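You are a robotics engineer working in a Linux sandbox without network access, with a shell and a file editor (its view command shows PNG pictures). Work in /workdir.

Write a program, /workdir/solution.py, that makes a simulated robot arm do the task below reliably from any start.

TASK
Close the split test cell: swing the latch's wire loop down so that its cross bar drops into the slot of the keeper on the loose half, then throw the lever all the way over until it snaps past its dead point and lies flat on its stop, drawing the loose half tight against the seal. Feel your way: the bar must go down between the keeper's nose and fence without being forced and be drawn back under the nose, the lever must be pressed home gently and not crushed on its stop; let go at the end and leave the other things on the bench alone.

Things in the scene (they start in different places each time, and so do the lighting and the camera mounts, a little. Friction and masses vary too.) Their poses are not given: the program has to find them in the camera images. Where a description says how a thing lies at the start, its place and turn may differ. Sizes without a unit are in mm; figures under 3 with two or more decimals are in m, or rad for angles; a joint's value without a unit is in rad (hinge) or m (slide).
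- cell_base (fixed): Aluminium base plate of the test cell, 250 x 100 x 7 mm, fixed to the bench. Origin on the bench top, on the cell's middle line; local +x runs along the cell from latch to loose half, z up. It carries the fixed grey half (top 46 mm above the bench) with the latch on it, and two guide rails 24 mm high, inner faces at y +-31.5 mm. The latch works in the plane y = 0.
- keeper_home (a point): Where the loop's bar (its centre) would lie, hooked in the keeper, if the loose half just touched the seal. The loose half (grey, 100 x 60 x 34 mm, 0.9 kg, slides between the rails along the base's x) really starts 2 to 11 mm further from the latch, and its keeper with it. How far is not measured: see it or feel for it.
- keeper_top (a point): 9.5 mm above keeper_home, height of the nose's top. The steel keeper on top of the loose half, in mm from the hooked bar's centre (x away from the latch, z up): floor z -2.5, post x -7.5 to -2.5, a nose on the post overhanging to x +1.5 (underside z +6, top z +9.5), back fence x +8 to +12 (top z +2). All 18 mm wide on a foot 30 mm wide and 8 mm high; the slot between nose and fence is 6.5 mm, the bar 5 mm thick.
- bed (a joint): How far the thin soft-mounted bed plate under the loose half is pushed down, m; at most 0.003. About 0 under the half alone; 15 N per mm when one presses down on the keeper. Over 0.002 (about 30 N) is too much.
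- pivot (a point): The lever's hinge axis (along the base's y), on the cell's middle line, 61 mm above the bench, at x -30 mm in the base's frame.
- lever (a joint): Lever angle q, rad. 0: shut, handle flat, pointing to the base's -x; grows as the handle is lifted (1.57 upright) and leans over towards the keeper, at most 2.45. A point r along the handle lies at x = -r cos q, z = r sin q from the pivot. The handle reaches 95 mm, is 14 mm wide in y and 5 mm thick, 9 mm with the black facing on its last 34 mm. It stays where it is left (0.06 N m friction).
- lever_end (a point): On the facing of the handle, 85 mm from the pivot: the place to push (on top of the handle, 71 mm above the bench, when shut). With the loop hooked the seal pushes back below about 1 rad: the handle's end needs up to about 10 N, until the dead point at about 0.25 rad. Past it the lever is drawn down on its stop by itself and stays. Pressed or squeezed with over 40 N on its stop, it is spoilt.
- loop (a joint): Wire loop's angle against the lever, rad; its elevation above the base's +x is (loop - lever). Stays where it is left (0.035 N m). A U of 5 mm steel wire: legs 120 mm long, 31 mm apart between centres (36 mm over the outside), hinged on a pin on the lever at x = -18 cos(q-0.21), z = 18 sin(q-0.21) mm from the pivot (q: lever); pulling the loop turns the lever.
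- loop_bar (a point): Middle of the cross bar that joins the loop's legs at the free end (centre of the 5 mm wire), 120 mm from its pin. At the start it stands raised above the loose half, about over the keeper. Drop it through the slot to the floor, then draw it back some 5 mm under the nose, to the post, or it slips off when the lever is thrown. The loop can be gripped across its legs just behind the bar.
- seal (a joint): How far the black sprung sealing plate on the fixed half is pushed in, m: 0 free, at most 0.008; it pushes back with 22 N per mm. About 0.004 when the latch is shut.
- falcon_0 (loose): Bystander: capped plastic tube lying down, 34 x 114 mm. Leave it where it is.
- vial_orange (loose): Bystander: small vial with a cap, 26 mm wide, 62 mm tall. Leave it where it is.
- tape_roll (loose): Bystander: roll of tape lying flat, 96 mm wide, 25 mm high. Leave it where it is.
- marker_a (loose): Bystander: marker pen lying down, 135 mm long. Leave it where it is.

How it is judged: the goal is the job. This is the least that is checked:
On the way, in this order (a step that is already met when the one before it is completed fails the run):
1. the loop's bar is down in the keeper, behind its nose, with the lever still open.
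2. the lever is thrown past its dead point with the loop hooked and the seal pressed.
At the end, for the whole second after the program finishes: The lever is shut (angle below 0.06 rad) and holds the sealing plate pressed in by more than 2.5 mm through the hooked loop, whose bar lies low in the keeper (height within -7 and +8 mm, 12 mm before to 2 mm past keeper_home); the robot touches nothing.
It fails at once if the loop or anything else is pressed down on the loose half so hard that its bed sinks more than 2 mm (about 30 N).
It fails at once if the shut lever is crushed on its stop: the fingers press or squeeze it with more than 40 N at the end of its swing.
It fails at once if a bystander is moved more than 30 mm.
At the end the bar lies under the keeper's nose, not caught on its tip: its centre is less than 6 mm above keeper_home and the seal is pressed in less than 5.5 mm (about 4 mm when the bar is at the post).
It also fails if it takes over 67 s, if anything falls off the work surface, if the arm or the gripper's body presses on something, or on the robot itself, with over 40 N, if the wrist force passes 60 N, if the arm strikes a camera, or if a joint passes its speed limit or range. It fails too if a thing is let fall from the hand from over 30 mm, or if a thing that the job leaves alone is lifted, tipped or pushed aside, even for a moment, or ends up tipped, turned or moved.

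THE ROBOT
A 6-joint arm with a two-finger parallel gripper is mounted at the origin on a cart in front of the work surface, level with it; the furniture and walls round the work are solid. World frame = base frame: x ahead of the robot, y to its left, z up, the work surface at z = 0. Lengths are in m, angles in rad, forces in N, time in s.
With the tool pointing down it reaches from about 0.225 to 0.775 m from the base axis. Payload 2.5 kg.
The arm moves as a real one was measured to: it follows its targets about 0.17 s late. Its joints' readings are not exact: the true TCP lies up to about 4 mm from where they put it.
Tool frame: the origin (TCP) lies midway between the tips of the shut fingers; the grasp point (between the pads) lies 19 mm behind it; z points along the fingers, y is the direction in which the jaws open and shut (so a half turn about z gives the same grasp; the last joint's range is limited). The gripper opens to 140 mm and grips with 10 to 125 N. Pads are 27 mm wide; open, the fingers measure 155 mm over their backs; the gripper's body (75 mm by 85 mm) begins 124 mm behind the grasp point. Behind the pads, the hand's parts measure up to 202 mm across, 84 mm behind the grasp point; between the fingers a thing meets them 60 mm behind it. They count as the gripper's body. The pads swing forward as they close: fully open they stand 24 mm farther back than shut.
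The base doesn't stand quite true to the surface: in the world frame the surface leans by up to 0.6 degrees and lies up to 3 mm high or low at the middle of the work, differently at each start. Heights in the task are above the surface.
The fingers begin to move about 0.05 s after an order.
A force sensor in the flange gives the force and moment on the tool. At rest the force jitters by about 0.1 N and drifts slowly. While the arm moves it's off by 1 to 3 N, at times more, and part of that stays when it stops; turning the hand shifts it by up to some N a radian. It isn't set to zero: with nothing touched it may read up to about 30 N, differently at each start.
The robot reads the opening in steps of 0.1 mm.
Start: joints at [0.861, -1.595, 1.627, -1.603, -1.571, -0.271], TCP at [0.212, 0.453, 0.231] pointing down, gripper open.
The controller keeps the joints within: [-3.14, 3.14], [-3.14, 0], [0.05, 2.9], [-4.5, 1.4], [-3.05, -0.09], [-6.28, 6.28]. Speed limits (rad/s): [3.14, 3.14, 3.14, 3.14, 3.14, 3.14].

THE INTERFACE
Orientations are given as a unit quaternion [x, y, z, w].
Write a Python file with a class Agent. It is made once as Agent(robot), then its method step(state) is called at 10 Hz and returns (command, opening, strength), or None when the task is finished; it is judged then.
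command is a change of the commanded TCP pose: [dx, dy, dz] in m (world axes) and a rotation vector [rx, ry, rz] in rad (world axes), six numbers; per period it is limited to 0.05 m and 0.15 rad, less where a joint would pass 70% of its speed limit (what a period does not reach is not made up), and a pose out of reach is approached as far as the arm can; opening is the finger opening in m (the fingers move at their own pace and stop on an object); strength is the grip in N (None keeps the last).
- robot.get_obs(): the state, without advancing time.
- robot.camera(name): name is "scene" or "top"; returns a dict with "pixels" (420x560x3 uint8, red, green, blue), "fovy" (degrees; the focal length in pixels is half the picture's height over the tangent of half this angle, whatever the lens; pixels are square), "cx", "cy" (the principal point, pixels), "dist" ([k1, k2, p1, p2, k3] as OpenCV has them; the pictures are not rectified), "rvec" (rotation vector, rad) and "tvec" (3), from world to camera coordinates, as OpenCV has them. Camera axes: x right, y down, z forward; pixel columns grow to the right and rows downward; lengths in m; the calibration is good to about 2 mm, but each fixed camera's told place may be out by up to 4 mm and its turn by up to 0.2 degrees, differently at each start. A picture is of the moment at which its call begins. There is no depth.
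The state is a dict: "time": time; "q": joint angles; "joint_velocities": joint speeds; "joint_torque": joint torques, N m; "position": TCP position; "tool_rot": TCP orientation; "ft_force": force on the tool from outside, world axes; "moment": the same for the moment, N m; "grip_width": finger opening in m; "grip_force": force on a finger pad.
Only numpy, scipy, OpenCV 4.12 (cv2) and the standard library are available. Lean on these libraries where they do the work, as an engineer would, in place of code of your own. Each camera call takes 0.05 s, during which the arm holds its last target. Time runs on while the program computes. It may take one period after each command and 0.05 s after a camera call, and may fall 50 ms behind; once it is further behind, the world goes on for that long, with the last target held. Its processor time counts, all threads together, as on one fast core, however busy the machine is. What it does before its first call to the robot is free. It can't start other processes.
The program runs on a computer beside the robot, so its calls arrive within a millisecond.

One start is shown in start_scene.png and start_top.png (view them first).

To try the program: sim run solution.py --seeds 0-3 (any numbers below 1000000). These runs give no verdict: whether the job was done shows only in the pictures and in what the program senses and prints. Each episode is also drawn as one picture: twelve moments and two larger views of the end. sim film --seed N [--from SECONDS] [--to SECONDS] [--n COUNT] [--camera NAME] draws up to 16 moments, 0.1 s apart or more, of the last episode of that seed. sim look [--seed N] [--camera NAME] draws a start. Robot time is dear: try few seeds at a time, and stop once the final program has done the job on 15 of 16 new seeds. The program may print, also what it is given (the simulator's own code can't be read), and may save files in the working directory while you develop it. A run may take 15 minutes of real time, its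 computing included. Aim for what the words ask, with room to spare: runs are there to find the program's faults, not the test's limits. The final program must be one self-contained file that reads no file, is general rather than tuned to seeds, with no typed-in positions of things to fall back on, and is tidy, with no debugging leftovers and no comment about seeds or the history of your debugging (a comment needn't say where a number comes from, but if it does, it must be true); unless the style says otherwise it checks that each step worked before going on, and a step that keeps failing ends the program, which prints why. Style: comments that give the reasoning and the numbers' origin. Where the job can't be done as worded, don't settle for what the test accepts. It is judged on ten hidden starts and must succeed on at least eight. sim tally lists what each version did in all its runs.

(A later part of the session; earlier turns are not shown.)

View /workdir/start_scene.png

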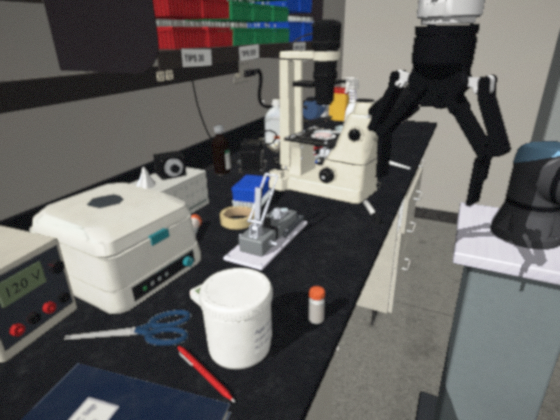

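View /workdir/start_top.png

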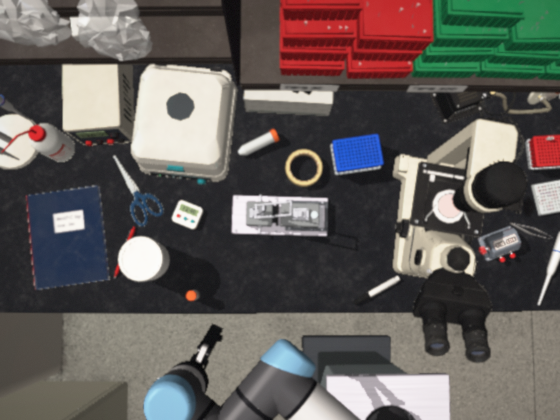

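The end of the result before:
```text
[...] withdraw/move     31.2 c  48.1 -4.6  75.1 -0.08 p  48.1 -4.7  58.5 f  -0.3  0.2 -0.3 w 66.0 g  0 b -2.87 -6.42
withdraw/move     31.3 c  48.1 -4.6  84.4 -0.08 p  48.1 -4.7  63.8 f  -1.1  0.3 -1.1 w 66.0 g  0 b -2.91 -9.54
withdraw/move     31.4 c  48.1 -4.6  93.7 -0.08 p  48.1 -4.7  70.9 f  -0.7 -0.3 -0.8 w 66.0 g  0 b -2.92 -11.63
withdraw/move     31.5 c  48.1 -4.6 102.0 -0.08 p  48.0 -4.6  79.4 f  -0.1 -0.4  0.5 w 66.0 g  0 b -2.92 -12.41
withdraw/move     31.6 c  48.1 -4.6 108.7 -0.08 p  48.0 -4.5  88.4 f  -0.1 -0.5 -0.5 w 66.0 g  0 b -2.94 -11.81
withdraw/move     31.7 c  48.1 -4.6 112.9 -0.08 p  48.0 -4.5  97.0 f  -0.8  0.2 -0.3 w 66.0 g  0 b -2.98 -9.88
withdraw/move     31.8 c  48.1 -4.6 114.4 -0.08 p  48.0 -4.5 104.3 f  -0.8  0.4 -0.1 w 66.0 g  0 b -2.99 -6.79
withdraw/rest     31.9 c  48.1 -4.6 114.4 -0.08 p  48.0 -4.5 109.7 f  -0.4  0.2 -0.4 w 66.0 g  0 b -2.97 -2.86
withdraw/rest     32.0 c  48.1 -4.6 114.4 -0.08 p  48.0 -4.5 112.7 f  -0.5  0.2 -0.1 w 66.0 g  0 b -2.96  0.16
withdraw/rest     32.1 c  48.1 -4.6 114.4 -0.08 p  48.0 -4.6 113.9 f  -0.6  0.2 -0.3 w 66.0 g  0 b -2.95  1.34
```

```bash
cd /workdir; python3 - <<'E'
s=open('solution.py').read()
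a=s.index('    def draw(self'); b=s.index('# ---------------------------------------------------------------- the job')
s=s[:a]+'''    def draw(self, end):
        """Draw the bar towards the latch; the x at which it meets the keeper, or None.

        The hinges' friction takes a steady 6 N or so once the bar is under way.
        The loose half, as it starts to slide, adds a step of about 2.7 N to that.
        """
        start, pulls = self.felt[0], []
        while self.felt[0] > end:
            yield from self.send(self.bar - 4.0 * DT * X)
            self.hand.guard("drawing the bar back", 20.0)
            if self.felt[0] < start - 0.5:
                pulls.append(self.hand.force[0])
            if len(pulls) >= 5 and min(pulls[-2:]) - np.median(pulls[-8:-2]) > 1.1:
                # Slacken at once, or the arm's spring would drag the half on.
                yield from self.send(np.r_[self.felt[0], self.bar[1:]])
                yield from self.hand.rest()
                return self.felt[0]
        return None


'''+s[b:]
s=s.replace('''# keeper_home. x: the shut lever holds the bar at -30 - 17.6 + 120 = 72.4 with
# the seal 4 mm in. z: the half's top 46 + foot 8 + wire radius.
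HOME = np.array([76.4, 0.0, 56.5])''','''# keeper_home. x was measured with the arm, by drawing the hooked bar from the
# lever's open stop until the half met the seal. z: half 46 + foot 8 + wire radius.
HOME = np.array([78.3, 0.0, 56.5])''')
s=s.replace('''            yield from self.enter_slot(loop)
            yield from self.hook(loop)
''','''            yield from self.hook(loop)
''')
a=s.index('    def feel_nose('); b=s.index('    def withdraw')
s=s[:a]+'''    def feel_nose(self, loop):
        """Set the bar down on the nose, where its z is known."""
        # The nose's top (-7.5 to +1.5) is just as long as the range of the gap,
        # so one x is over it wherever the loose half stands. Should the bar slip
        # past an edge all the same, try to either side.
        x = HOME[0] + np.mean(GAP) - 3.0
        # Bench and arm together may be some 7 mm out in height.
        above = HOME[2] + ON_NOSE + 8
        for aside in (0.0, -3.0, 3.0):
            yield from loop.place(x + aside, above, 0.6 if aside else 1.6)
            if (yield from loop.probe(-Z, 4.0, 17.0, TOUCH)):
                loop.correct((HOME[2] + ON_NOSE - loop.felt[2]) * Z)
                return
            yield from loop.lift_to(above, 1.0)
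        raise Failed("the keeper's nose was not felt under the bar")

    def hook(self, loop):
        """Put the bar through the slot and under the nose; start afresh on a fault."""
        for _ in range(3):
            fault = yield from self.try_hook(loop)
            if fault is None:
                return
            print(f"Hooking failed: {fault}.")
        raise Failed("the bar could not be hooked in the keeper")

    def try_hook(self, loop):
        """One try, from above the slot or on the nose. Returns the fault, or None."""
        # Go over the nose to 3 mm behind the farthest place its tip can have, then
        # down to 8 mm: level with the tip (6 to 9.5) and 3.5 mm clear of the fence.
        clear = HOME[2] + ON_NOSE + 2
        yield from loop.lift_to(clear, 0.4 + abs(clear - loop.bar[2]) / 15)
        yield from loop.place(HOME[0] + GAP[1] + AT_TIP + 3, clear, 1.0)
        yield from loop.lift_to(HOME[2] + 8, 0.8)
        yield from self.hand.rest()
        tip = yield from loop.draw(HOME[0] + AT_TIP - 1.5)
        if tip is None:
            return "the nose's tip was not felt"

        # The slot leaves 1.5 mm of play from the tip on.
        yield from loop.place(tip + 0.6, loop.bar[2], 0.3)
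        landed = yield from loop.probe(-Z, 4.0, 11.0, TOUCH)
        floor = loop.felt[2]
        if not landed or abs(floor - HOME[2]) > 2.2:    # the fence would be at 4.5
            return f"the bar stopped {floor - HOME[2]:.1f} mm above the keeper's floor"

        # Draw it back halfway between the floor and the nose's underside.
        yield from loop.lift_to(floor + UNDER_NOSE / 2, 0.4)
        yield from self.hand.rest(0.2)
        post = yield from loop.draw(tip - AT_TIP - 3)
        if post is None or tip - post < AT_TIP - 1:
            fault = "the post was not felt behind the nose"
        elif not (yield from loop.probe(Z, 3.0, UNDER_NOSE / 2 + 3, TOUCH)):
            fault = "no nose was felt over the bar"
        else:
            yield from loop.lift_to(floor + UNDER_NOSE / 2, 0.4)
            return None
        # Come out from under the nose, if that is where the bar is.
        yield from loop.place(loop.felt[0] + AT_TIP + 0.6, floor + UNDER_NOSE / 2, 0.8)
        return fault

    def throw_lever(self, loop):
        """Let the loop go and push the handle over its dead point, on to its stop."""
        hand = self.hand
        # The x part of the shift is mostly where the legs were gripped, and says
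        # little about the handle; the facing is long enough to take that error.
        shift = loop.shift * [0, 1, 1]
        lever = linkage(loop.felt)[0] + 0.35    # start 27 mm behind the handle
        hand.opening = LOOP_WIDTH + 20
        yield from hand.rest()
        yield from hand.move(np.r_[hand.target[:2], facing_at(lever)[2]], 0.0, 1.0)
        hand.opening, hand.strength = 0.0, GRIP_FORCE
        yield from hand.move(facing_at(lever) + shift, 0.0, 0.7)
        yield from hand.tare()

        # Follow the handle's arc, slowing from 35 to 9 mm/s, to 6 mm over the stop.
        peak = 0.0
        while lever > 0.08:
            lever -= DT * np.interp(lever, [0.2, 0.6], [0.12, 0.45])
            yield from hand.send(facing_at(lever) + shift, 0.0)
            hand.guard("throwing the lever")
            peak = max(peak, -hand.force @ normal(np.pi - lever))
        if peak < 4.0:      # the seal asks up to 10 N, an unhooked lever about 1 N
            raise Failed(f"the seal did not push back ({peak:.1f} N), so the loop is not hooked")

        # By now the lever has snapped ahead. Touch it home at 3 mm/s.
        free = (yield from hand.rest())[2]
        stop = (facing_at(0.0) + shift)[2]
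        while hand.force[2] - free < TOUCH:
            if hand.tcp[2] < stop - 6:
                raise Failed("the shut lever was not felt on its stop")
            yield from hand.send(hand.target - 3.0 * DT * Z, 0.0)
        if hand.tcp[2] > stop + 0.06 * PUSH_RADIUS:
            raise Failed(f"the handle stands {hand.tcp[2] - stop:.1f} mm above its stop")
        print(f"The latch is shut; the throw took {peak:.1f} N.")

'''+s[b:]
s=s.replace('''            print("The latch is shut.")\n''','')
s=s.replace('''    def place(self''','''    def lift_to(self, z, seconds):
        yield from self.move(np.r_[self.bar[:2], z], seconds)

    def place(self''').replace('lift_to','to_height')
s=s.replace('''PUSH_RADIUS = 78.0''','''TOUCH = 3.5         # rise in force that counts as a touch; the noise is about 0.4 N
PUSH_RADIUS = 78.0''')
open('solution.py','w').write(s)
E
cat > cal.py <<'E'

_A2=Agent
class Agent(_A2):
    def hook(s,loop):
        yield from super().hook(loop)
        while s.hand.force[0]<14 and loop.felt[0]>HOME[0]-3: yield from loop.send(loop.bar-.4*X)
        yield from loop.send(np.r_[loop.felt[0]+.3,loop.bar[1:]]); yield from s.hand.rest()
E
cat > sm.py <<'E'
import pickle,sys,numpy as np
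for k in sys.argv[1:]:
    L=pickle.load(open(f'data/run{k}.pkl','rb'))[0]
    T=np.array([r[0] for r in L]);A=np.array([r[1:] for r in L]);F=A[:,8:11]
    def seg(t): return np.char.startswith(T,t)
    n=seg('feel_nose');h=np.where(seg('hook'))[0];th=np.where(seg('throw'))[0];o=seg('feel_open')
    s=f'{k}: T {A[-1,0]:.1f} gripFy {abs(F[seg("take"),1]).max():.0f} dy {A[n][-1,2]:.1f} stopF {-F[n,0].min():.0f} travel {A[o][-1,13]-A[o][1,13]:.1f} nose x {A[n][-1,13]:.1f} dz {A[n][-1,14]-12.3:.1f}'
    if len(h): s+=f' hook maxFz {F[h,2].max():.1f} Fx {F[h,0].max():.1f} floor {A[h,14].min():.1f} post {A[h[-1],13]:.1f} t {len(h)/10}'
    if len(th): s+=f' throwmax {np.linalg.norm(F[th[25:]],axis=1).max():.1f} press {F[th[-1]:,2].max():.1f} stopz {A[th[-1],7]-71-(A[n][-1,14]-12.3):.1f}'
    print(s)
E
cat solution.py logger.py cal.py > dev.py; sim run dev.py --seeds 1-2; python3 sm.py 1 2; python3 pl.py 1 hook throw withdraw
```

```bash
cd /workdir; python3 pl.py 2 hook | tail -75
```

```text
seed 1: ran (46.93 s, 0.28 s of it while the program computed)
  peaks (forces smoothed over 0.04 s; joint_speed as a share of its limit): {'wrist_N': 18.26, 'joint_speed': 0.23}
  printed:
    The latch is shut; the throw took 6.5 N.
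    log 2
seed 2: ran (47.24 s, 0.29 s of it while the program computed)
  peaks (forces smoothed over 0.04 s; joint_speed as a share of its limit): {'wrist_N': 20.16, 'joint_speed': 0.16}
  printed:
    The latch is shut; the throw took 7.5 N.
    log 1
seed 1 drawn, picture: /workdir/pics/film_16_1.png
seed 2 drawn, picture: /workdir/pics/film_16_2.png
2 run
1: T 45.8 gripFy 17 dy -5.3 stopF 20 travel 10.9 nose x 2.9 dz -1.8 hook maxFz 7.5 Fx 14.9 floor -0.3 post -0.4 t 17.3 throwmax 8.7 press 6.2 stopz 2.8
2: T 45.5 gripFy 5 dy 1.0 stopF 19 travel 9.6 nose x 3.0 dz -0.5 hook maxFz 8.1 Fx 14.3 floor 0.4 post -0.4 t 17.1 throwmax 8.6 press 5.8 stopz 1.4
hook/hook         18.4 c  56.7 -5.3  61.0 -0.09 p  56.9 -5.3  61.5 f   2.2 -1.9  5.9 w 33.7 g 33 b  2.90 10.20
hook/hook         18.5 c  56.7 -5.3  61.4 -0.08 p  56.9 -5.2  61.3 f   2.9 -3.0  7.5 w 33.7 g 33 b  2.88 11.90
hook/hook         18.6 c  56.8 -5.3  61.9 -0.08 p  56.9 -5.2  61.3 f   2.2 -2.7  6.8 w 33.7 g 33 b  2.83 12.01
hook/hook         18.7 c  56.8 -5.3  62.4 -0.07 p  56.9 -5.3  61.5 f   1.4 -2.2  4.5 w 33.7 g 33 b  2.79 12.28
hook/hook         18.8 c  56.8 -5.3  62.8 -0.07 p  56.9 -5.3  61.7 f   0.5 -0.7  0.5 w 33.7 g 33 b  2.75 12.65
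hook/hook         18.9 c  56.8 -5.3  62.9 -0.07 p  57.0 -5.4  62.0 f   0.0 -0.7 -0.3 w 33.7 g 33 b  2.73 13.09
hook/hook         19.0 c  57.2 -5.3  62.9 -0.07 p  57.0 -5.4  62.4 f   0.6 -0.6 -0.4 w 33.7 g 33 b  2.75 13.51
hook/hook         19.1 c  58.3 -5.3  63.1 -0.07 p  57.0 -5.4  62.7 f   0.4 -0.9 -0.7 w 33.7 g 33 b  2.78 13.72
hook/hook         19.2 c  59.9 -5.3  63.2 -0.08 p  57.1 -5.3  62.9 f  -2.0 -0.5 -0.4 w 33.7 g 33 b  2.82 13.79
hook/hook         19.3 c  62.1 -5.3  63.3 -0.08 p  57.3 -5.3  63.1 f  -7.3  0.3 -1.3 w 33.7 g 33 b  2.87 13.93
hook/hook         19.4 c  64.4 -5.3  63.4 -0.09 p  58.5 -5.3  63.3 f  -7.3  1.0 -2.2 w 33.7 g 33 b  4.04 14.00
hook/hook         19.5 c  66.8 -5.3  63.4 -0.09 p  60.3 -5.3  63.5 f  -7.5  0.0 -1.7 w 33.7 g 33 b  5.87 14.06
hook/hook         19.6 c  69.0 -5.3  63.3 -0.08 p  62.5 -5.3  63.6 f  -6.6 -0.1 -1.5 w 33.7 g 33 b  8.09 14.16
hook/hook         19.7 c  70.7 -5.3  63.2 -0.08 p  64.8 -5.3  63.6 f  -6.2  0.2 -1.2 w 33.7 g 33 b 10.41 14.25
hook/hook         19.8 c  71.8 -5.3  63.2 -0.08 p  67.0 -5.3  63.6 f  -5.8  0.5 -0.9 w 33.7 g 33 b 12.64 14.31
hook/hook         19.9 c  72.2 -5.3  63.1 -0.08 p  68.9 -5.3  63.5 f  -6.9  0.4 -1.6 w 33.7 g 33 b 14.48 14.31
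hook/hook         20.0 c  72.2 -5.3  63.1 -0.08 p  70.3 -5.3  63.4 f  -5.9  0.3 -1.6 w 33.7 g 33 b 15.90 14.27
hook/hook         20.1 c  72.2 -5.3  63.1 -0.08 p  71.1 -5.3  63.4 f  -5.8  0.5 -1.5 w 33.7 g 33 b 16.71 14.22
hook/hook         20.2 c  72.2 -5.3  63.1 -0.08 p  71.5 -5.2  63.3 f  -5.4  0.2 -1.9 w 33.7 g 33 b 17.06 14.20
hook/hook         20.3 c  72.5 -5.3  63.1 -0.08 p  71.6 -5.3  63.3 f  -4.9  0.4 -1.8 w 33.7 g 33 b 17.20 14.19
hook/hook         20.4 c  72.7 -5.3  63.1 -0.08 p  71.6 -5.3  63.3 f  -5.5  0.2 -1.4 w 33.7 g 33 b 17.23 14.21
hook/hook         20.5 c  73.0 -5.3  63.1 -0.07 p  71.8 -5.3  63.3 f  -5.5  0.8 -2.0 w 33.7 g 33 b 17.38 14.21
hook/hook         20.6 c  73.1 -5.3  63.1 -0.07 p  72.0 -5.3  63.3 f  -5.5  0.4 -1.8 w 33.7 g 33 b 17.60 14.21
hook/hook         20.7 c  73.1 -5.3  62.9 -0.08 p  72.2 -5.3  63.3 f  -5.4 -0.0 -1.5 w 33.7 g 33 b 17.82 14.20
hook/hook         20.8 c  73.1 -5.3  62.4 -0.08 p  72.4 -5.3  63.2 f  -5.2  0.3 -1.7 w 33.7 g 33 b 18.04 14.12
hook/hook         20.9 c  73.0 -5.3  61.6 -0.09 p  72.5 -5.3  63.1 f  -5.4  0.0 -1.7 w 33.7 g 33 b 18.11 13.86
hook/hook         21.0 c  73.0 -5.3  60.7 -0.10 p  72.5 -5.3  62.7 f  -6.3  0.1 -1.2 w 33.7 g 33 b 18.11 13.29
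hook/hook         21.1 c  72.9 -5.3  59.8 -0.11 p  72.5 -5.3  62.1 f  -5.7  0.3 -1.4 w 33.7 g 33 b 18.19 12.44
hook/hook         21.2 c  72.9 -5.3  59.0 -0.12 p  72.5 -5.3  61.3 f  -5.2 -0.4 -1.0 w 33.7 g 33 b 18.27 11.36
hook/hook         21.3 c  72.9 -5.3  58.5 -0.12 p  72.5 -5.3  60.4 f  -4.7  0.1 -0.8 w 33.7 g 33 b 18.31 10.30
hook/hook         21.4 c  72.8 -5.3  58.3 -0.12 p  72.4 -5.3  59.6 f  -4.5  0.4 -1.3 w 33.7 g 33 b 18.31  9.38
hook/hook         21.5 c  72.8 -5.3  58.3 -0.12 p  72.4 -5.2  59.0 f  -5.2  0.8 -0.7 w 33.7 g 33 b 18.27  8.74
hook/hook         21.6 c  72.8 -5.3  58.3 -0.12 p  72.4 -5.3  58.7 f  -4.6  1.0 -0.5 w 33.7 g 33 b 18.27  8.38
hook/hook         21.7 c  72.8 -5.3  58.3 -0.12 p  72.4 -5.2  58.5 f  -4.5  0.7 -0.5 w 33.7 g 33 b 18.27  8.24
hook/hook         21.8 c  72.4 -5.3  58.3 -0.12 p  72.4 -5.2  58.5 f  -4.3  1.1 -0.4 w 33.7 g 33 b 18.28  8.20
hook/hook         21.9 c  72.0 -5.3  58.4 -0.13 p  72.4 -5.2  58.5 f  -3.8  0.8 -0.3 w 33.7 g 33 b 18.28  8.14
hook/hook         22.0 c  71.6 -5.3  58.4 -0.13 p  72.3 -5.3  58.4 f  -2.1  0.7 -0.9 w 33.7 g 33 b 18.28  8.06
hook/hook         22.1 c  71.2 -5.3  58.4 -0.13 p  72.2 -5.2  58.4 f  -0.2  0.4 -0.5 w 33.7 g 33 b 18.27  7.98
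hook/hook         22.2 c  70.8 -5.3  58.5 -0.13 p  72.1 -5.2  58.3 f   1.9  1.0 -0.6 w 33.7 g 33 b 18.25  7.88
hook/hook         22.3 c  70.4 -5.3  58.5 -0.13 p  72.0 -5.3  58.2 f   4.3  0.9 -0.6 w 33.7 g 33 b 18.23  7.76
hook/hook         22.4 c  70.0 -5.3  58.5 -0.13 p  71.8 -5.3  58.2 f   7.2  0.6 -1.1 w 33.7 g 33 b 18.23  7.66
hook/hook         22.5 c  69.6 -5.3  58.5 -0.13 p  71.5 -5.3  58.1 f   7.5  0.5 -0.9 w 33.7 g 33 b 17.95  7.60
hook/hook         22.6 c  69.2 -5.3  58.6 -0.13 p  71.1 -5.3  58.2 f   7.1  0.3 -0.7 w 33.7 g 33 b 17.52  7.60
hook/hook         22.7 c  68.8 -5.3  58.6 -0.13 p  70.7 -5.3  58.2 f   7.3  0.1 -0.7 w 33.7 g 33 b 17.13  7.61
hook/hook         22.8 c  68.4 -5.3  58.6 -0.13 p  70.3 -5.3  58.2 f   7.0  0.1 -1.0 w 33.7 g 33 b 16.71  7.61
hook/hook         22.9 c  68.0 -5.3  58.6 -0.13 p  69.9 -5.3  58.2 f   6.7  0.1 -0.6 w 33.7 g 33 b 16.29  7.61
hook/hook         23.0 c  67.6 -5.3  58.6 -0.14 p  69.5 -5.3  58.2 f   6.5 -0.1 -0.6 w 33.7 g 33 b 15.87  7.62
hook/hook         23.1 c  67.2 -5.3  58.7 -0.14 p  69.1 -5.3  58.3 f   6.8 -0.4 -0.1 w 33.7 g 33 b 15.47  7.63
hook/hook         23.2 c  66.8 -5.3  58.7 -0.14 p  68.7 -5.3  58.3 f   6.7 -0.5 -0.5 w 33.7 g 33 b 15.05  7.64
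hook/hook         23.3 c  66.4 -5.3  58.7 -0.14 p  68.2 -5.3  58.3 f   6.4 -0.3 -0.1 w 33.7 g 33 b 14.63  7.65
hook/hook         23.4 c  66.0 -5.3  58.7 -0.14 p  67.8 -5.3  58.3 f   6.9 -0.7 -0.0 w 33.7 g 33 b 14.24  7.65
hook/hook         23.5 c  65.6 -5.3  58.7 -0.14 p  67.4 -5.3  58.3 f   6.7 -0.6 -0.1 w 33.7 g 33 b 13.82  7.66
hook/hook         23.6 c  65.2 -5.3  58.7 -0.14 p  67.0 -5.3  58.4 f   6.5 -0.5 -0.6 w 33.7 g 33 b 13.40  7.67
hook/hook         23.7 c  64.8 -5.3  58.7 -0.14 p  66.6 -5.3  58.4 f   6.3 -0.7 -0.1 w 33.7 g 33 b 12.98  7.67
hook/hook         23.8 c  64.4 -5.3  58.7 -0.14 p  66.2 -5.3  58.4 f   6.8 -0.6  0.2 w 33.7 g 33 b 12.60  7.68
hook/hook         23.9 c  64.0 -5.3  58.7 -0.14 p  65.8 -5.3  58.4 f   6.9 -0.4  0.2 w 33.7 g 33 b 12.19  7.69
hook/hook         24.0 c  63.6 -5.3  58.7 -0.14 p  65.4 -5.3  58.4 f   6.3 -0.8  0.0 w 33.7 g 33 b 11.75  7.70
hook/hook         24.1 c  63.2 -5.3  58.7 -0.14 p  65.0 -5.3  58.4 f   7.4 -0.4  0.9 w 33.7 g 33 b 11.47  7.68
hook/hook         24.2 c  62.8 -5.3  58.7 -0.14 p  64.9 -5.3  58.3 f   8.8 -0.7  1.4 w 33.7 g 33 b 11.37  7.64
hook/hook         24.3 c  64.8 -5.3  58.7 -0.14 p  64.5 -5.3  58.3 f   9.4 -0.7  1.4 w 33.7 g 33 b 10.98  7.65
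hook/hook         24.4 c  64.8 -5.3  58.7 -0.14 p  64.3 -5.3  58.3 f   8.2 -0.2  0.7 w 33.7 g 33 b 10.73  7.64
hook/hook         24.5 c  64.8 -5.3  58.7 -0.14 p  64.5 -5.3  58.5 f   2.0  0.3  0.1 w 33.7 g 33 b 10.69  7.79
hook/hook         24.6 c  64.8 -5.3  58.7 -0.14 p  64.6 -5.3  58.7 f  -0.2  0.5 -0.0 w 33.7 g 33 b 10.72  7.97
hook/hook         24.7 c  64.9 -5.3  58.7 -0.14 p  64.6 -5.3  58.7 f  -1.2  0.6 -0.1 w 33.7 g 33 b 10.72  8.03
hook/hook         24.8 c  65.1 -5.3  58.7 -0.14 p  64.7 -5.3  58.7 f  -1.5  0.5 -0.4 w 33.7 g 33 b 10.73  8.05
hook/hook         24.9 c  65.2 -5.3  58.7 -0.14 p  64.7 -5.3  58.8 f  -2.0  0.8 -0.5 w 33.7 g 33 b 10.73  8.07
hook/hook         25.0 c  65.2 -5.3  58.7 -0.14 p  64.7 -5.3  58.8 f  -3.0  0.6 -0.3 w 33.7 g 33 b 10.72  8.11
hook/hook         25.1 c  65.2 -5.3  58.7 -0.14 p  64.7 -5.3  58.8 f  -3.6  0.8 -0.2 w 33.7 g 33 b 10.73  8.13
hook/hook         25.2 c  65.2 -5.3  58.7 -0.14 p  64.8 -5.3  58.8 f  -3.6  0.9 -0.4 w 33.7 g 33 b 10.75  8.15
hook/hook         25.3 c  65.4 -5.3  58.7 -0.14 p  64.8 -5.3  58.8 f  -3.2  0.9 -0.6 w 33.7 g 33 b 10.76  8.16
hook/hook         25.4 c  65.6 -5.3  58.7 -0.14 p  64.8 -5.3  58.9 f  -3.9  0.6 -0.5 w 33.7 g 33 b 10.74  8.17
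hook/hook         25.5 c  65.8 -5.3  58.7 -0.14 p  64.8 -5.3  58.9 f  -4.4  0.6 -0.2 w 33.7 g 33 b 10.76  8.19
hook/hook         25.6 c  65.9 -5.3  58.7 -0.14 p  64.9 -5.3  58.9 f  -4.6  0.5 -0.4 w 33.7 g 33 b 10.89  8.21
hook/hook         25.7 c  66.0 -5.3  58.7 -0.14 p  65.1 -5.3  58.9 f  -4.6  0.6 -0.1 w 33.7 g 33 b 11.07  8.21
hook/hook         25.8 c  66.0 -5.3  58.7 -0.14 p  65.3 -5.3  58.9 f  -4.9  0.9 -0.7 w 33.7 g 33 b 11.23  8.21
hook/hook         25.9 c  66.0 -5.3  58.7 -0.14 p  65.4 -5.3  58.9 f  -4.6  0.9 -0.5 w 33.7 g 33 b 11.36  8.21
hook/hook         26.0 c  66.0 -5.3  58.4 -0.14 p  65.5 -5.3  58.9 f  -4.6  0.9 -0.6 w 33.7 g 33 b 11.41  8.20
hook/hook         26.1 c  66.0 -5.3  58.1 -0.14 p  65.5 -5.3  58.9 f  -4.4  0.6 -0.5 w 33.7 g 33 b 11.44  8.09
hook/hook         26.2 c  66.0 -5.3  57.7 -0.15 p  65.5 -5.3  58.7 f  -4.6  1.1 -0.6 w 33.7 g 33 b 11.44  7.83
hook/hook         26.3 c  66.0 -5.3  57.4 -0.15 p  65.5 -5.3  58.4 f  -4.2  0.7 -1.2 w 33.7 g 33 b 11.46  7.48
hook/hook         26.4 c  66.0 -5.3  57.1 -0.15 p  65.4 -5.3  58.1 f  -4.6  0.6 -0.7 w 33.7 g 33 b 11.46  7.09
hook/hook         26.5 c  65.9 -5.3  56.8 -0.16 p  65.4 -5.3  57.8 f  -4.0  0.3 -1.4 w 33.7 g 33 b 11.48  6.70
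hook/hook         26.6 c  65.9 -5.3  56.5 -0.16 p  65.4 -5.3  57.5 f  -3.9  1.0 -0.9 w 33.7 g 33 b 11.49  6.30
hook/hook         26.7 c  65.9 -5.3  56.2 -0.16 p  65.4 -5.3  57.2 f  -3.5  0.8 -0.7 w 33.7 g 33 b 11.51  5.91
hook/hook         26.8 c  65.9 -5.3  55.9 -0.17 p  65.4 -5.3  56.9 f  -3.7  0.6 -0.4 w 33.7 g 33 b 11.50  5.51
hook/hook         26.9 c  65.9 -5.3  55.5 -0.17 p  65.4 -5.3  56.6 f  -4.0  0.0 -0.6 w 33.7 g 33 b 11.49  5.11
hook/hook         27.0 c  65.9 -5.3  55.2 -0.17 p  65.4 -5.3  56.3 f  -4.2  0.3 -0.5 w 33.7 g 33 b 11.48  4.71
hook/hook         27.1 c  65.9 -5.3  54.9 -0.18 p  65.4 -5.2  55.9 f  -4.4  0.3 -0.9 w 33.7 g 33 b 11.47  4.32
hook/hook         27.2 c  65.9 -5.3  54.6 -0.18 p  65.4 -5.3  55.6 f  -4.5  0.4 -1.1 w 33.7 g 33 b 11.47  3.92
hook/hook         27.3 c  65.9 -5.3  54.3 -0.18 p  65.3 -5.3  55.3 f  -4.5  0.2 -0.6 w 33.7 g 33 b 11.47  3.52
hook/hook         27.4 c  65.8 -5.3  54.0 -0.19 p  65.3 -5.3  55.0 f  -4.1  0.2 -0.5 w 33.7 g 33 b 11.48  3.12
hook/hook         27.5 c  65.8 -5.3  53.7 -0.19 p  65.3 -5.3  54.7 f  -4.4  0.4 -0.1 w 33.7 g 33 b 11.47  2.72
hook/hook         27.6 c  65.8 -5.3  53.3 -0.19 p  65.3 -5.2  54.4 f  -4.7  0.7  0.0 w 33.7 g 33 b 11.46  2.33
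hook/hook         27.7 c  65.8 -5.3  53.0 -0.20 p  65.3 -5.2  54.1 f  -5.4  0.6  0.1 w 33.7 g 33 b 11.44  1.92
hook/hook         27.8 c  65.8 -5.3  52.7 -0.20 p  65.3 -5.2  53.8 f  -4.8  0.2 -0.6 w 33.7 g 33 b 11.46  1.53
hook/hook         27.9 c  65.8 -5.3  52.4 -0.20 p  65.3 -5.2  53.4 f  -5.0  0.4 -0.3 w 33.7 g 33 b 11.45  1.13
hook/hook         28.0 c  65.8 -5.3  52.1 -0.21 p  65.3 -5.2  53.1 f  -4.8  1.0 -0.5 w 33.7 g 33 b 11.46  0.73
hook/hook         28.1 c  65.8 -5.3  51.8 -0.21 p  65.3 -5.2  52.8 f  -5.3  0.9 -0.0 w 33.7 g 33 b 11.44  0.33
hook/hook         28.2 c  65.8 -5.3  51.5 -0.21 p  65.2 -5.2  52.6 f  -4.3 -0.4  2.9 w 33.7 g 33 b 11.46  0.00
hook/hook         28.3 c  65.8 -5.3  51.8 -0.21 p  65.2 -5.2  52.4 f  -3.1 -1.0  5.7 w 33.7 g 33 b 11.48 -0.25
hook/hook         28.4 c  65.8 -5.3  52.5 -0.20 p  65.2 -5.1  52.3 f  -2.7 -2.2  7.5 w 33.7 g 33 b 11.47 -0.30
hook/hook         28.5 c  65.8 -5.3  53.3 -0.19 p  65.2 -5.2  52.3 f  -3.1 -1.4  5.9 w 33.7 g 33 b 11.45 -0.04
hook/hook         28.6 c  65.8 -5.3  53.6 -0.19 p  65.3 -5.2  52.6 f  -4.0  0.6  1.4 w 33.7 g 33 b 11.47  0.45
hook/hook         28.7 c  65.8 -5.3  53.6 -0.19 p  65.4 -5.3  53.0 f  -3.9  1.1 -0.0 w 33.7 g 33 b 11.57  0.96
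hook/hook         28.8 c  65.8 -5.3  53.6 -0.19 p  65.5 -5.3  53.4 f  -2.9  1.1  0.2 w 33.7 g 33 b 11.71  1.34
hook/hook         28.9 c  65.4 -5.3  53.6 -0.19 p  65.5 -5.3  53.6 f  -3.1  0.4 -0.4 w 33.7 g 33 b 11.74  1.51
hook/hook         29.0 c  65.0 -5.3  53.6 -0.19 p  65.5 -5.3  53.7 f  -2.6  0.7 -0.2 w 33.7 g 33 b 11.75  1.57
hook/hook         29.1 c  64.6 -5.3  53.6 -0.19 p  65.4 -5.3  53.6 f  -0.6  0.5  0.1 w 33.7 g 33 b 11.74  1.55
hook/hook         29.2 c  64.2 -5.3  53.6 -0.19 p  65.3 -5.3  53.6 f   1.3  0.1  0.2 w 33.7 g 33 b 11.70  1.46
hook/hook         29.3 c  63.8 -5.3  53.6 -0.19 p  65.2 -5.3  53.5 f   3.1  0.5 -0.4 w 33.7 g 33 b 11.65  1.35
hook/hook         29.4 c  63.4 -5.3  53.6 -0.19 p  65.1 -5.3  53.3 f   5.5  0.1  0.2 w 33.7 g 33 b 11.62  1.23
hook/hook         29.5 c  63.0 -5.3  53.6 -0.19 p  64.8 -5.3  53.3 f   5.5 -0.1 -0.3 w 33.7 g 33 b 11.38  1.16
hook/hook         29.6 c  62.6 -5.3  53.6 -0.19 p  64.4 -5.3  53.3 f   6.2 -0.1 -0.3 w 33.7 g 33 b 11.00  1.16
hook/hook         29.7 c  62.2 -5.3  53.6 -0.19 p  64.0 -5.3  53.3 f   6.0 -0.2 -0.3 w 33.7 g 33 b 10.59  1.18
hook/hook         29.8 c  61.8 -5.3  53.6 -0.19 p  63.6 -5.3  53.3 f   6.3 -0.6 -0.6 w 33.7 g 33 b 10.20  1.18
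hook/hook         29.9 c  61.4 -5.3  53.6 -0.19 p  63.2 -5.3  53.3 f   6.5 -0.5 -0.5 w 33.7 g 33 b  9.80  1.19
hook/hook         30.0 c  61.0 -5.3  53.6 -0.19 p  62.8 -5.3  53.3 f   6.5 -0.6 -0.4 w 33.7 g 33 b  9.39  1.20
hook/hook         30.1 c  60.6 -5.3  53.6 -0.19 p  62.4 -5.3  53.3 f   6.0 -0.3 -0.5 w 33.7 g 33 b  8.96  1.20
hook/hook         30.2 c  60.2 -5.3  53.5 -0.19 p  62.0 -5.3  53.3 f   6.1  0.0 -0.2 w 33.7 g 33 b  8.55  1.22
hook/hook         30.3 c  59.8 -5.3  53.5 -0.19 p  61.6 -5.3  53.3 f   6.0 -0.3  0.2 w 33.7 g 33 b  8.14  1.22
hook/hook         30.4 c  59.4 -5.3  53.5 -0.19 p  61.2 -5.3  53.3 f   6.2 -0.3 -0.1 w 33.7 g 33 b  7.74  1.23
hook/hook         30.5 c  59.0 -5.3  53.5 -0.19 p  60.8 -5.3  53.2 f   5.9 -0.4 -0.8 w 33.7 g 33 b  7.32  1.23
hook/hook         30.6 c  58.6 -5.3  53.4 -0.19 p  60.3 -5.3  53.2 f   6.2 -0.3 -0.3 w 33.7 g 33 b  6.92  1.25
hook/hook         30.7 c  58.2 -5.3  53.4 -0.19 p  60.1 -5.3  53.2 f   8.2 -0.6  0.4 w 33.7 g 33 b  6.73  1.21
hook/hook         30.8 c  60.2 -5.3  53.5 -0.19 p  59.8 -5.3  53.1 f   8.6 -0.7  0.8 w 33.7 g 33 b  6.49  1.19
hook/hook         30.9 c  60.2 -5.3  53.5 -0.19 p  59.6 -5.3  53.1 f   7.9 -0.3  0.8 w 33.7 g 33 b  6.24  1.09
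hook/hook         31.0 c  60.2 -5.3  53.5 -0.19 p  59.8 -5.3  53.3 f   2.1 -0.1 -0.7 w 33.7 g 33 b  6.21  1.27
hook/hook         31.1 c  60.2 -5.3  53.5 -0.19 p  59.9 -5.3  53.5 f  -0.6  0.3 -0.8 w 33.7 g 33 b  6.23  1.47
< truncated lines 144-155 >
...61  3.76
hook/hook         32.4 c  60.3 -5.3  56.1 -0.16 p  60.4 -5.3  55.4 f   0.8 -0.6 -1.4 w 33.7 g 33 b  6.65  4.04
hook/hook         32.5 c  60.3 -5.3  56.3 -0.16 p  60.4 -5.4  55.6 f   0.7 -0.2 -3.1 w 33.7 g 33 b  6.69  4.29
hook/hook         32.6 c  60.3 -5.3  55.9 -0.16 p  60.5 -5.4  55.7 f  -0.5  1.1 -7.0 w 33.7 g 32 b  6.67  4.43
hook/hook         32.7 c  60.2 -5.3  54.9 -0.17 p  60.5 -5.5  55.7 f  -0.9  1.8 -8.6 w 33.7 g 32 b  6.68  4.34
hook/hook         32.8 c  60.2 -5.3  53.9 -0.18 p  60.4 -5.4  55.6 f  -0.0  0.3 -3.5 w 33.7 g 32 b  6.73  3.98
hook/hook         32.9 c  60.2 -5.3  53.5 -0.19 p  60.4 -5.3  55.2 f   1.4 -0.2 -0.3 w 33.7 g 33 b  6.74  3.26
hook/send         33.0 c  59.8 -5.3  53.5 -0.19 p  60.2 -5.3  54.5 f  -0.6 -0.4  0.4 w 33.7 g 33 b  6.53  2.43
hook/send         33.1 c  59.4 -5.3  53.5 -0.19 p  60.1 -5.3  54.0 f  -0.8  0.2 -0.5 w 33.7 g 33 b  6.36  1.94
hook/send         33.2 c  59.0 -5.3  53.5 -0.19 p  59.9 -5.3  53.7 f   0.5 -0.4 -0.0 w 33.7 g 33 b  6.27  1.67
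hook/send         33.3 c  58.6 -5.3  53.4 -0.19 p  59.7 -5.3  53.5 f   2.4 -0.8 -0.1 w 33.7 g 33 b  6.17  1.51
hook/send         33.4 c  58.2 -5.3  53.4 -0.18 p  59.7 -5.3  53.3 f   5.3 -0.4  0.3 w 33.7 g 33 b  6.20  1.37
hook/send         33.5 c  57.8 -5.3  53.4 -0.18 p  59.6 -5.3  53.2 f   7.6 -1.6  0.9 w 33.7 g 33 b  6.18  1.27
hook/send         33.6 c  57.4 -5.3  53.4 -0.18 p  59.3 -5.3  53.1 f   8.1 -1.2  1.3 w 33.7 g 33 b  5.98  1.21
hook/send         33.7 c  57.0 -5.3  53.3 -0.18 p  58.9 -5.3  53.1 f   9.0 -1.7  1.7 w 33.7 g 33 b  5.61  1.22
hook/send         33.8 c  56.6 -5.3  53.3 -0.18 p  58.5 -5.3  53.0 f   8.8 -1.3  1.3 w 33.7 g 33 b  5.19  1.23
hook/send         33.9 c  56.2 -5.3  53.2 -0.18 p  58.1 -5.3  53.0 f   9.1 -0.6  1.1 w 33.7 g 33 b  4.79  1.25
hook/send         34.0 c  55.8 -5.3  53.2 -0.18 p  57.7 -5.3  53.0 f   8.3 -0.5  1.3 w 33.7 g 33 b  4.35  1.25
hook/send         34.1 c  55.4 -5.3  53.1 -0.17 p  57.3 -5.3  53.0 f   8.5 -0.7  1.6 w 33.7 g 33 b  3.94  1.27
hook/send         34.2 c  55.0 -5.3  53.1 -0.17 p  56.9 -5.3  52.9 f   8.6 -0.5  1.3 w 33.7 g 33 b  3.54  1.28
hook/send         34.3 c  54.6 -5.3  53.0 -0.17 p  56.5 -5.3  52.9 f   8.3 -1.1  1.6 w 33.7 g 33 b  3.11  1.28
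hook/send         34.4 c  54.2 -5.3  53.0 -0.17 p  56.1 -5.3  52.8 f   8.0 -1.1  1.5 w 33.7 g 33 b  2.68  1.30
hook/send         34.5 c  53.8 -5.3  52.9 -0.16 p  55.7 -5.3  52.8 f   8.0 -1.2  1.3 w 33.7 g 33 b  2.26  1.31
hook/send         34.6 c  53.5 -5.3  52.8 -0.16 p  55.3 -5.3  52.7 f   8.2 -1.6  1.5 w 33.7 g 33 b  1.86  1.33
hook/send         34.7 c  53.1 -5.3  52.8 -0.16 p  54.9 -5.3  52.7 f   7.9 -2.0  1.3 w 33.7 g 33 b  1.43  1.35
hook/send         34.8 c  52.7 -5.3  52.7 -0.16 p  54.5 -5.4  52.6 f   8.2 -1.6  2.1 w 33.7 g 33 b  1.02  1.37
hook/send         34.9 c  52.3 -5.3  52.6 -0.15 p  54.1 -5.4  52.6 f   8.1 -1.7  1.7 w 33.7 g 33 b  0.61  1.38
hook/send         35.0 c  51.9 -5.3  52.5 -0.15 p  53.7 -5.4  52.5 f   8.2 -1.6  2.1 w 33.7 g 33 b  0.20  1.40
hook/send         35.1 c  51.5 -5.3  52.4 -0.15 p  53.4 -5.4  52.4 f  10.5 -2.3  3.5 w 33.7 g 33 b  0.06  1.37
hook/send         35.2 c  51.1 -5.3  52.3 -0.14 p  53.3 -5.4  52.3 f  12.4 -2.3  4.7 w 33.7 g 33 b -0.08  1.36
hook/send         35.3 c  53.9 -5.3  52.9 -0.17 p  53.1 -5.3  52.1 f  14.9 -2.7  6.3 w 33.7 g 33 b -0.19  1.36
hook/rest         35.4 c  53.9 -5.3  52.9 -0.17 p  53.0 -5.3  52.1 f  13.4 -2.4  5.6 w 33.7 g 33 b -0.22  0.75
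hook/rest         35.5 c  53.9 -5.3  52.9 -0.17 p  53.3 -5.4  52.4 f   2.9 -0.6 -0.5 w 33.7 g 33 b -0.31  1.00
hook/rest         35.6 c  53.9 -5.3  52.9 -0.17 p  53.5 -5.3  52.8 f  -1.7  0.5 -0.9 w 33.7 g 33 b -0.36  1.42
throw_leve/rest   35.7 c  53.9 -5.3  52.9 -0.17 p  53.5 -5.3  53.0 f  -3.3  0.5 -1.5 w 33.7 g 33 b -0.38  1.56
throw_leve/rest   35.8 c  53.9 -5.3  52.9 -0.17 p  53.7 -5.3  52.9 f  -0.3  0.6 -1.1 w 43.6 g  0 b -0.04  1.53
throw_leve/rest   35.9 c  53.9 -5.3  52.9 -0.17 p  53.9 -5.3  52.9 f  -0.6  0.5 -1.1 w 56.0 g  0 b  0.08  1.50
throw_leve/move   36.0 c  53.9 -5.3  55.0 -0.16 p  53.9 -5.3  52.9 f  -0.6  0.7 -0.9 w 56.0 g  0 b  0.08  1.50
throw_leve/move   36.1 c  53.9 -5.3  61.2 -0.15 p  53.9 -5.4  53.0 f  -0.5  0.2 -1.1 w 56.0 g  0 b  0.10 -0.48
throw_leve/move   36.2 c  53.9 -5.3  70.8 -0.13 p  53.9 -5.4  54.5 f  -0.2  0.3 -1.4 w 56.0 g  0 b  0.19 -5.17
throw_leve/move   36.3 c  53.9 -5.3  82.8 -0.11 p  54.0 -5.4  58.8 f  -0.1 -0.7 -1.2 w 56.0 g  0 b  0.24 -10.49
throw_leve/move   36.4 c  53.9 -5.3  96.2 -0.08 p  54.0 -5.3  66.3 f   0.8 -0.4 -1.6 w 56.0 g  0 b  0.24 -15.02
throw_leve/move   36.5 c  53.9 -5.3 109.6 -0.06 p  53.9 -5.2  76.6 f   0.2  0.2  0.2 w 56.0 g  0 b  0.16 -18.09
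throw_leve/move   36.6 c  53.9 -5.3 121.7 -0.03 p  53.8 -5.1  88.9 f   0.1 -0.1 -0.7 w 56.0 g  0 b  0.08 -19.26
throw_leve/move   36.7 c  53.9 -5.3 131.3 -0.02 p  53.8 -5.0 101.8 f  -0.4 -0.9 -0.4 w 56.0 g  0 b -0.01 -18.40
throw_leve/move   36.8 c  53.9 -5.3 137.4 -0.00 p  53.7 -5.0 114.2 f  -1.2 -0.3 -1.7 w 56.0 g  0 b -0.10 -15.59
throw_leve/move   36.9 c  53.9 -5.3 139.6  0.00 p  53.7 -5.1 124.8 f  -0.7  0.1 -0.6 w 56.0 g  0 b -0.10 -11.10
throw_leve/move   37.0 c  50.5 -5.3 139.5  0.00 p  53.7 -5.1 132.7 f  -1.1  0.2 -0.1 w 56.0 g  0 b -0.13 -5.39
throw_leve/move   37.1 c  41.2 -5.3 139.3  0.00 p  53.4 -5.2 137.1 f  -1.0  0.4 -0.9 w 46.1 g  0 b  2.95 -0.92
throw_leve/move   37.2 c  27.8 -5.3 139.0  0.00 p  51.1 -5.2 138.8 f  -0.2  0.0 -0.8 w 21.1 g  0 b 10.00  0.96
throw_leve/move   37.3 c  12.9 -5.3 138.7  0.00 p  44.7 -5.2 139.2 f  -0.3 -0.1 -0.3 w  0.4 g  0 b 16.99  1.68
throw_leve/move   37.4 c  -0.5 -5.3 138.4  0.00 p  34.1 -5.1 139.2 f   0.8 -0.5 -1.1 w  0.0 g  0 b 21.32  2.00
throw_leve/move   37.5 c  -9.8 -5.3 138.2  0.00 p  20.9 -5.1 139.0 f   0.2 -0.9  0.0 w  0.0 g  0 b 21.56  2.08
throw_leve/move   37.6 c -13.1 -5.3 138.2  0.00 p   7.7 -5.1 138.7 f  -0.3 -0.1 -0.2 w  0.0 g  0 b 17.60  1.98
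throw_leve/tare   37.7 c -13.1 -5.3 138.2  0.00 p  -3.0 -5.2 138.4 f  -0.7  0.2 -1.3 w  0.0 g  0 b 10.19  1.74
throw_leve/tare   37.8 c -13.1 -5.3 138.2  0.00 p  -9.4 -5.3 138.3 f  -0.2  0.6 -0.1 w  0.0 g  0 b  3.87  1.61
throw_leve/tare   37.9 c -13.1 -5.3 138.2  0.00 p -12.0 -5.3 138.2 f   0.3 -0.4  0.0 w  0.0 g  0 b  1.31  1.48
throw_leve/tare   38.0 c -13.1 -5.3 138.2  0.00 p -12.8 -5.3 138.2 f   0.2 -0.3 -0.3 w  0.0 g  0 b  0.48  1.47
throw_leve/tare   38.1 c -13.1 -5.3 138.2  0.00 p -13.0 -5.3 138.2 f   0.1 -0.0 -0.7 w  0.0 g  0 b  0.23  1.49
throw_leve/tare   38.2 c -13.1 -5.3 138.2  0.00 p -13.1 -5.3 138.2 f   0.3 -0.1 -0.7 w  0.0 g  0 b  0.16  1.49
throw_leve/send   38.3 c -16.7 -5.3 138.3  0.00 p -13.1 -5.3 138.2 f  -0.0  0.1  0.2 w  0.0 g  0 b  0.12  1.50
throw_leve/send   38.4 c -20.2 -5.3 138.2  0.00 p -13.4 -5.3 138.2 f   0.7  0.5  0.2 w  0.0 g  0 b  3.39  1.44
throw_leve/send   38.5 c -23.7 -5.3 137.9  0.00 p -15.4 -5.3 138.2 f  -0.5 -0.2 -0.2 w  0.0 g  0 b  4.91  1.57
throw_leve/send   38.6 c -27.3 -5.3 137.5  0.00 p -18.4 -5.3 138.2 f  -0.7 -0.2 -0.1 w  0.0 g  0 b  5.41  1.79
throw_leve/send   38.7 c -30.8 -5.3 137.0  0.00 p -21.8 -5.3 138.0 f  -0.4 -0.4  0.3 w  0.0 g  0 b  5.57  2.01
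throw_leve/send   38.8 c -34.2 -5.3 136.2  0.00 p -25.3 -5.3 137.7 f  -0.4 -0.5 -0.1 w  0.0 g  0 b  5.59  2.25
throw_leve/send   38.9 c -37.6 -5.3 135.4  0.00 p -28.8 -5.3 137.2 f  -0.0  0.4  0.5 w  0.0 g  0 b  5.58  2.50
throw_leve/send   39.0 c -41.0 -5.3 134.3  0.00 p -32.2 -5.3 136.6 f  -0.0 -0.1  0.0 w  0.0 g  0 b  5.53  2.74
throw_leve/send   39.1 c -44.4 -5.3 133.1  0.00 p -35.7 -5.3 135.8 f   0.6 -0.3  0.6 w  0.0 g  1 b  5.50  2.98
throw_leve/send   39.2 c -47.7 -5.3 131.8  0.00 p -38.8 -5.2 134.9 f   3.5 -0.9  1.7 w -0.0 g  2 b  5.84  3.21
throw_leve/send   39.3 c -50.9 -5.3 130.3  0.00 p -42.0 -5.2 133.8 f   4.6 -0.6  2.2 w -0.0 g  2 b  5.92  3.45
throw_leve/send   39.4 c -54.0 -5.3 128.7  0.00 p -45.2 -5.2 132.5 f   4.7 -0.2  2.2 w -0.0 g  3 b  5.92  3.68
throw_leve/send   39.5 c -57.1 -5.3 127.0  0.00 p -48.4 -5.2 131.1 f   5.2 -1.2  2.6 w -0.0 g  3 b  5.91  3.90
throw_leve/send   39.6 c -60.1 -5.3 125.1  0.00 p -51.6 -5.2 129.6 f   6.0 -0.9  3.0 w -0.0 g  3 b  5.89  4.13
throw_leve/send   39.7 c -63.0 -5.3 123.1  0.00 p -54.6 -5.2 127.9 f   6.4 -1.6  3.3 w -0.0 g  3 b  5.83  4.34
throw_leve/send   39.8 c -65.8 -5.3 120.9  0.00 p -57.6 -5.2 126.1 f   6.2 -2.1  2.8 w -0.0 g  3 b  5.73  4.53
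throw_leve/send   39.9 c -68.5 -5.3 118.6  0.00 p -60.5 -5.3 124.1 f   6.4 -2.4  3.5 w -0.0 g  4 b  5.62  4.74
throw_leve/send   40.0 c -71.1 -5.3 116.2  0.00 p -63.4 -5.3 122.0 f   7.7 -2.5  3.2 w -0.0 g  4 b  5.56  4.92
throw_leve/send   40.1 c -73.6 -5.3 113.7  0.00 p -66.1 -5.3 119.8 f   7.7 -0.9  2.9 w -0.0 g  3 b  5.42  5.09
throw_leve/send   40.2 c -76.0 -5.3 111.1  0.00 p -68.7 -5.3 117.5 f   7.1 -1.5  3.6 w -0.0 g  3 b  5.25  5.25
throw_leve/send   40.3 c -78.2 -5.3 108.4  0.00 p -71.3 -5.3 115.0 f   6.8 -1.5  2.2 w -0.0 g  3 b  5.07  5.40
throw_leve/send   40.4 c -80.1 -5.3 105.9  0.00 p -73.7 -5.3 112.4 f   6.5 -1.7  2.6 w -0.0 g  3 b  4.84  5.47
throw_leve/send   40.5 c -81.7 -5.3 103.5  0.00 p -76.0 -5.3 109.8 f   6.6 -1.9  1.7 w -0.0 g  3 b  4.49  5.34
throw_leve/send   40.6 c -83.2 -5.3 101.3  0.00 p -78.0 -5.3 107.2 f   5.5 -1.7  2.1 w -0.0 g  2 b  4.02  5.15
throw_leve/send   40.7 c -84.4 -5.3  99.2  0.00 p -80.0 -5.3 104.8 f   5.5 -1.0  2.2 w -0.0 g  2 b  3.55  4.99
throw_leve/send   40.8 c -85.5 -5.3  97.3  0.00 p -81.6 -5.3 102.5 f   4.5 -0.8  2.0 w -0.0 g  2 b  3.09  4.82
throw_leve/send   40.9 c -86.5 -5.3  95.4  0.00 p -83.1 -5.2 100.4 f   3.7 -0.2  1.2 w -0.0 g  2 b  2.68  4.64
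throw_leve/send   41.0 c -87.3 -5.3  93.7  0.00 p -84.4 -5.2  98.4 f   3.7 -0.1  1.8 w -0.0 g  1 b  2.35  4.45
throw_leve/send   41.1 c -88.1 -5.3  92.2  0.00 p -85.6 -5.2  96.5 f   2.8 -0.2  1.9 w -0.0 g  1 b  2.02  4.27
throw_leve/send   41.2 c -88.7 -5.3  90.7  0.00 p -86.5 -5.2  94.8 f   1.6 -0.0  2.1 w -0.0 g  1 b  1.72  4.08
throw_leve/send   41.3 c -89.3 -5.3  89.4  0.00 p -87.4 -5.2  93.1 f   1.6  0.3  1.3 w -0.0 g  1 b  1.49  3.91
throw_leve/send   41.4 c -89.8 -5.3  88.1  0.00 p -88.2 -5.2  91.6 f   1.4 -0.2  1.1 w -0.0 g  0 b  1.29  3.74
throw_leve/send   41.5 c -90.2 -5.3  87.0  0.00 p -88.8 -5.2  90.2 f   0.8  1.1  0.8 w -0.0 g  0 b  1.10  3.57
throw_leve/send   41.6 c -90.6 -5.3  85.9  0.00 p -89.4 -5.3  88.9 f   0.2 -0.0  0.5 w -0.0 g  0 b  0.93  3.41
throw_leve/send   41.7 c -90.9 -5.3  85.0  0.00 p -89.9 -5.3  87.7 f  -0.4 -0.4  0.2 w -0.0 g  0 b  0.78  3.26
throw_leve/send   41.8 c -91.2 -5.3  84.1  0.00 p -90.4 -5.3  86.6 f   0.0 -0.3 -0.0 w -0.0 g  0 b  0.70  3.11
throw_leve/send   41.9 c -91.5 -5.3  83.2  0.00 p -90.7 -5.3  85.5 f  -0.6 -0.6  0.1 w -0.0 g  0 b  0.60  2.98
throw_leve/send   42.0 c -91.8 -5.3  82.3  0.00 p -91.1 -5.3  84.6 f  -0.7 -0.2  0.7 w -0.0 g  0 b  0.56  2.93
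throw_leve/send   42.1 c -92.1 -5.3  81.4  0.00 p -91.4 -5.3  83.7 f  -0.0 -0.7  0.7 w -0.0 g  0 b  0.56  2.92
throw_leve/send   42.2 c -92.3 -5.3  80.4  0.00 p -91.6 -5.3  82.8 f  -0.2 -0.2  0.8 w -0.0 g  0 b  0.54  2.92
throw_leve/send   42.3 c -92.6 -5.3  79.5  0.00 p -91.9 -5.3  81.9 f  -0.5 -0.7  1.2 w -0.0 g  0 b  0.51  2.93
throw_leve/send   42.4 c -92.8 -5.3  78.6  0.00 p -92.2 -5.3  81.0 f  -0.5  0.3  1.0 w -0.0 g  0 b  0.49  2.93
throw_leve/send   42.5 c -93.0 -5.3  77.7  0.00 p -92.4 -5.3  80.1 f  -0.4  0.1  1.2 w -0.0 g  0 b  0.47  2.94
throw_leve/send   42.6 c -93.2 -5.3  76.8  0.00 p -92.7 -5.3  79.1 f  -0.1  0.6  1.4 w -0.0 g  0 b  0.47  2.94
throw_leve/send   42.7 c -93.4 -5.3  75.9  0.00 p -92.9 -5.3  78.2 f  -0.4 -0.1  0.8 w -0.0 g  0 b  0.44  2.94
throw_leve/send   42.8 c -93.6 -5.3  74.9  0.00 p -93.1 -5.3  77.3 f  -0.3 -0.1  1.1 w -0.0 g  0 b  0.42  2.95
throw_leve/rest   42.9 c -93.6 -5.3  74.9  0.00 p -93.3 -5.3  76.4 f   0.1  0.0  0.6 w -0.0 g  0 b  0.42  2.95
throw_leve/rest   43.0 c -93.6 -5.3  74.9  0.00 p -93.5 -5.3  75.5 f   0.1 -0.5  0.9 w -0.0 g  0 b  0.26  2.09
throw_leve/rest   43.1 c -93.6 -5.3  74.9  0.00 p -93.6 -5.3  75.1 f  -0.1 -0.0  0.3 w -0.0 g  0 b  0.16  1.68
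throw_leve/send   43.2 c -93.6 -5.3  74.6  0.00 p -93.6 -5.3  75.0 f  -0.1 -0.5  0.5 w -0.0 g  0 b  0.12  1.55
throw_leve/send   43.3 c -93.6 -5.3  74.3  0.00 p -93.6 -5.3  74.9 f  -0.4 -0.4  0.4 w -0.0 g  0 b  0.10  1.79
throw_leve/send   43.4 c -93.6 -5.3  74.0  0.00 p -93.6 -5.3  74.8 f  -0.8 -0.1  0.5 w -0.0 g  0 b  0.08  1.92
throw_leve/send   43.5 c -93.6 -5.3  73.7  0.00 p -93.6 -5.3  74.5 f  -0.2 -0.1  0.7 w -0.0 g  0 b  0.10  1.95
throw_leve/send   43.6 c -93.6 -5.3  73.4  0.00 p -93.6 -5.3  74.2 f  -0.3 -0.1  0.7 w -0.0 g  0 b  0.10  1.96
throw_leve/send   43.7 c -93.6 -5.3  73.1  0.00 p -93.6 -5.3  73.9 f  -0.5 -0.2  0.8 w -0.0 g  0 b  0.09  1.97
throw_leve/send   43.8 c -93.6 -5.3  72.8  0.00 p -93.6 -5.3  73.6 f  -0.7 -0.0  0.9 w -0.0 g  0 b  0.09  1.97
throw_leve/send   43.9 c -93.6 -5.3  72.5  0.00 p -93.6 -5.3  73.3 f  -0.3  0.1  0.6 w -0.0 g  0 b  0.10  1.97
throw_leve/send   44.0 c -93.6 -5.3  72.2  0.00 p -93.6 -5.3  73.0 f  -0.2 -0.4  0.6 w -0.0 g  0 b  0.11  1.97
throw_leve/send   44.1 c -93.6 -5.3  71.9  0.00 p -93.6 -5.3  72.7 f  -0.4  0.3  0.8 w -0.0 g  0 b  0.10  1.97
throw_leve/send   44.2 c -93.6 -5.3  71.6  0.00 p -93.6 -5.3  72.4 f  -0.7  0.1  0.5 w -0.0 g  0 b  0.08  1.97
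throw_leve/send   44.3 c -93.6 -5.3  71.3  0.00 p -93.6 -5.3  72.1 f  -0.2  0.3  0.4 w -0.0 g  0 b  0.10  1.97
throw_leve/send   44.4 c -93.6 -5.3  71.0  0.00 p -93.7 -5.3  72.0 f   1.2 -0.8  3.9 w  0.0 g  2 b  0.13  2.13
withdraw/move     44.5 c -93.6 -5.3  72.5  0.00 p -93.7 -5.2  71.9 f   2.0 -1.6  6.2 w  0.0 g  3 b  0.15  2.33
withdraw/move     44.6 c -93.6 -5.3  76.8  0.00 p -93.7 -5.2  71.8 f   1.8 -1.3  6.0 w  0.0 g  3 b  0.14  0.84
withdraw/move     44.7 c -93.6 -5.3  83.4  0.00 p -93.6 -5.3  72.4 f  -0.7 -0.4  0.0 w  0.0 g  0 b  0.11 -2.87
withdraw/move     44.8 c -93.6 -5.3  91.8  0.00 p -93.6 -5.4  75.2 f  -0.5 -0.4 -0.7 w  0.0 g  0 b  0.15 -6.74
withdraw/move     44.9 c -93.6 -5.3 101.0  0.00 p -93.6 -5.3  80.4 f   0.7 -0.2 -0.6 w  0.0 g  0 b  0.19 -9.89
withdraw/move     45.0 c -93.6 -5.3 110.3  0.00 p -93.6 -5.3  87.6 f  -0.5 -0.1 -0.6 w  0.0 g  0 b  0.11 -11.98
withdraw/move     45.1 c -93.6 -5.3 118.7  0.00 p -93.7 -5.3  96.0 f  -0.6 -0.1 -0.4 w  0.0 g  0 b  0.06 -12.76
withdraw/move     45.2 c -93.6 -5.3 125.3  0.00 p -93.7 -5.2 105.0 f   0.0 -0.9 -0.2 w  0.0 g  0 b  0.05 -12.15
withdraw/move     45.3 c -93.6 -5.3 129.6  0.00 p -93.7 -5.2 113.6 f  -0.6 -0.6  0.3 w  0.0 g  0 b  0.01 -10.21
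withdraw/move     45.4 c -93.6 -5.3 131.0  0.00 p -93.7 -5.2 120.9 f  -0.5  0.0 -0.1 w  0.0 g  0 b -0.00 -7.12
withdraw/rest     45.5 c -93.6 -5.3 131.0  0.00 p -93.7 -5.2 126.3 f  -0.0  0.6 -0.3 w  0.0 g  0 b  0.02 -3.19
withdraw/rest     45.6 c -93.6 -5.3 131.0  0.00 p -93.7 -5.2 129.4 f   0.1  0.4  0.1 w  0.0 g  0 b  0.05 -0.17
withdraw/rest     45.7 c -93.6 -5.3 131.0  0.00 p -93.7 -5.3 130.5 f  -0.0  0.7 -0.8 w  0.0 g  0 b  0.07  1.00
```

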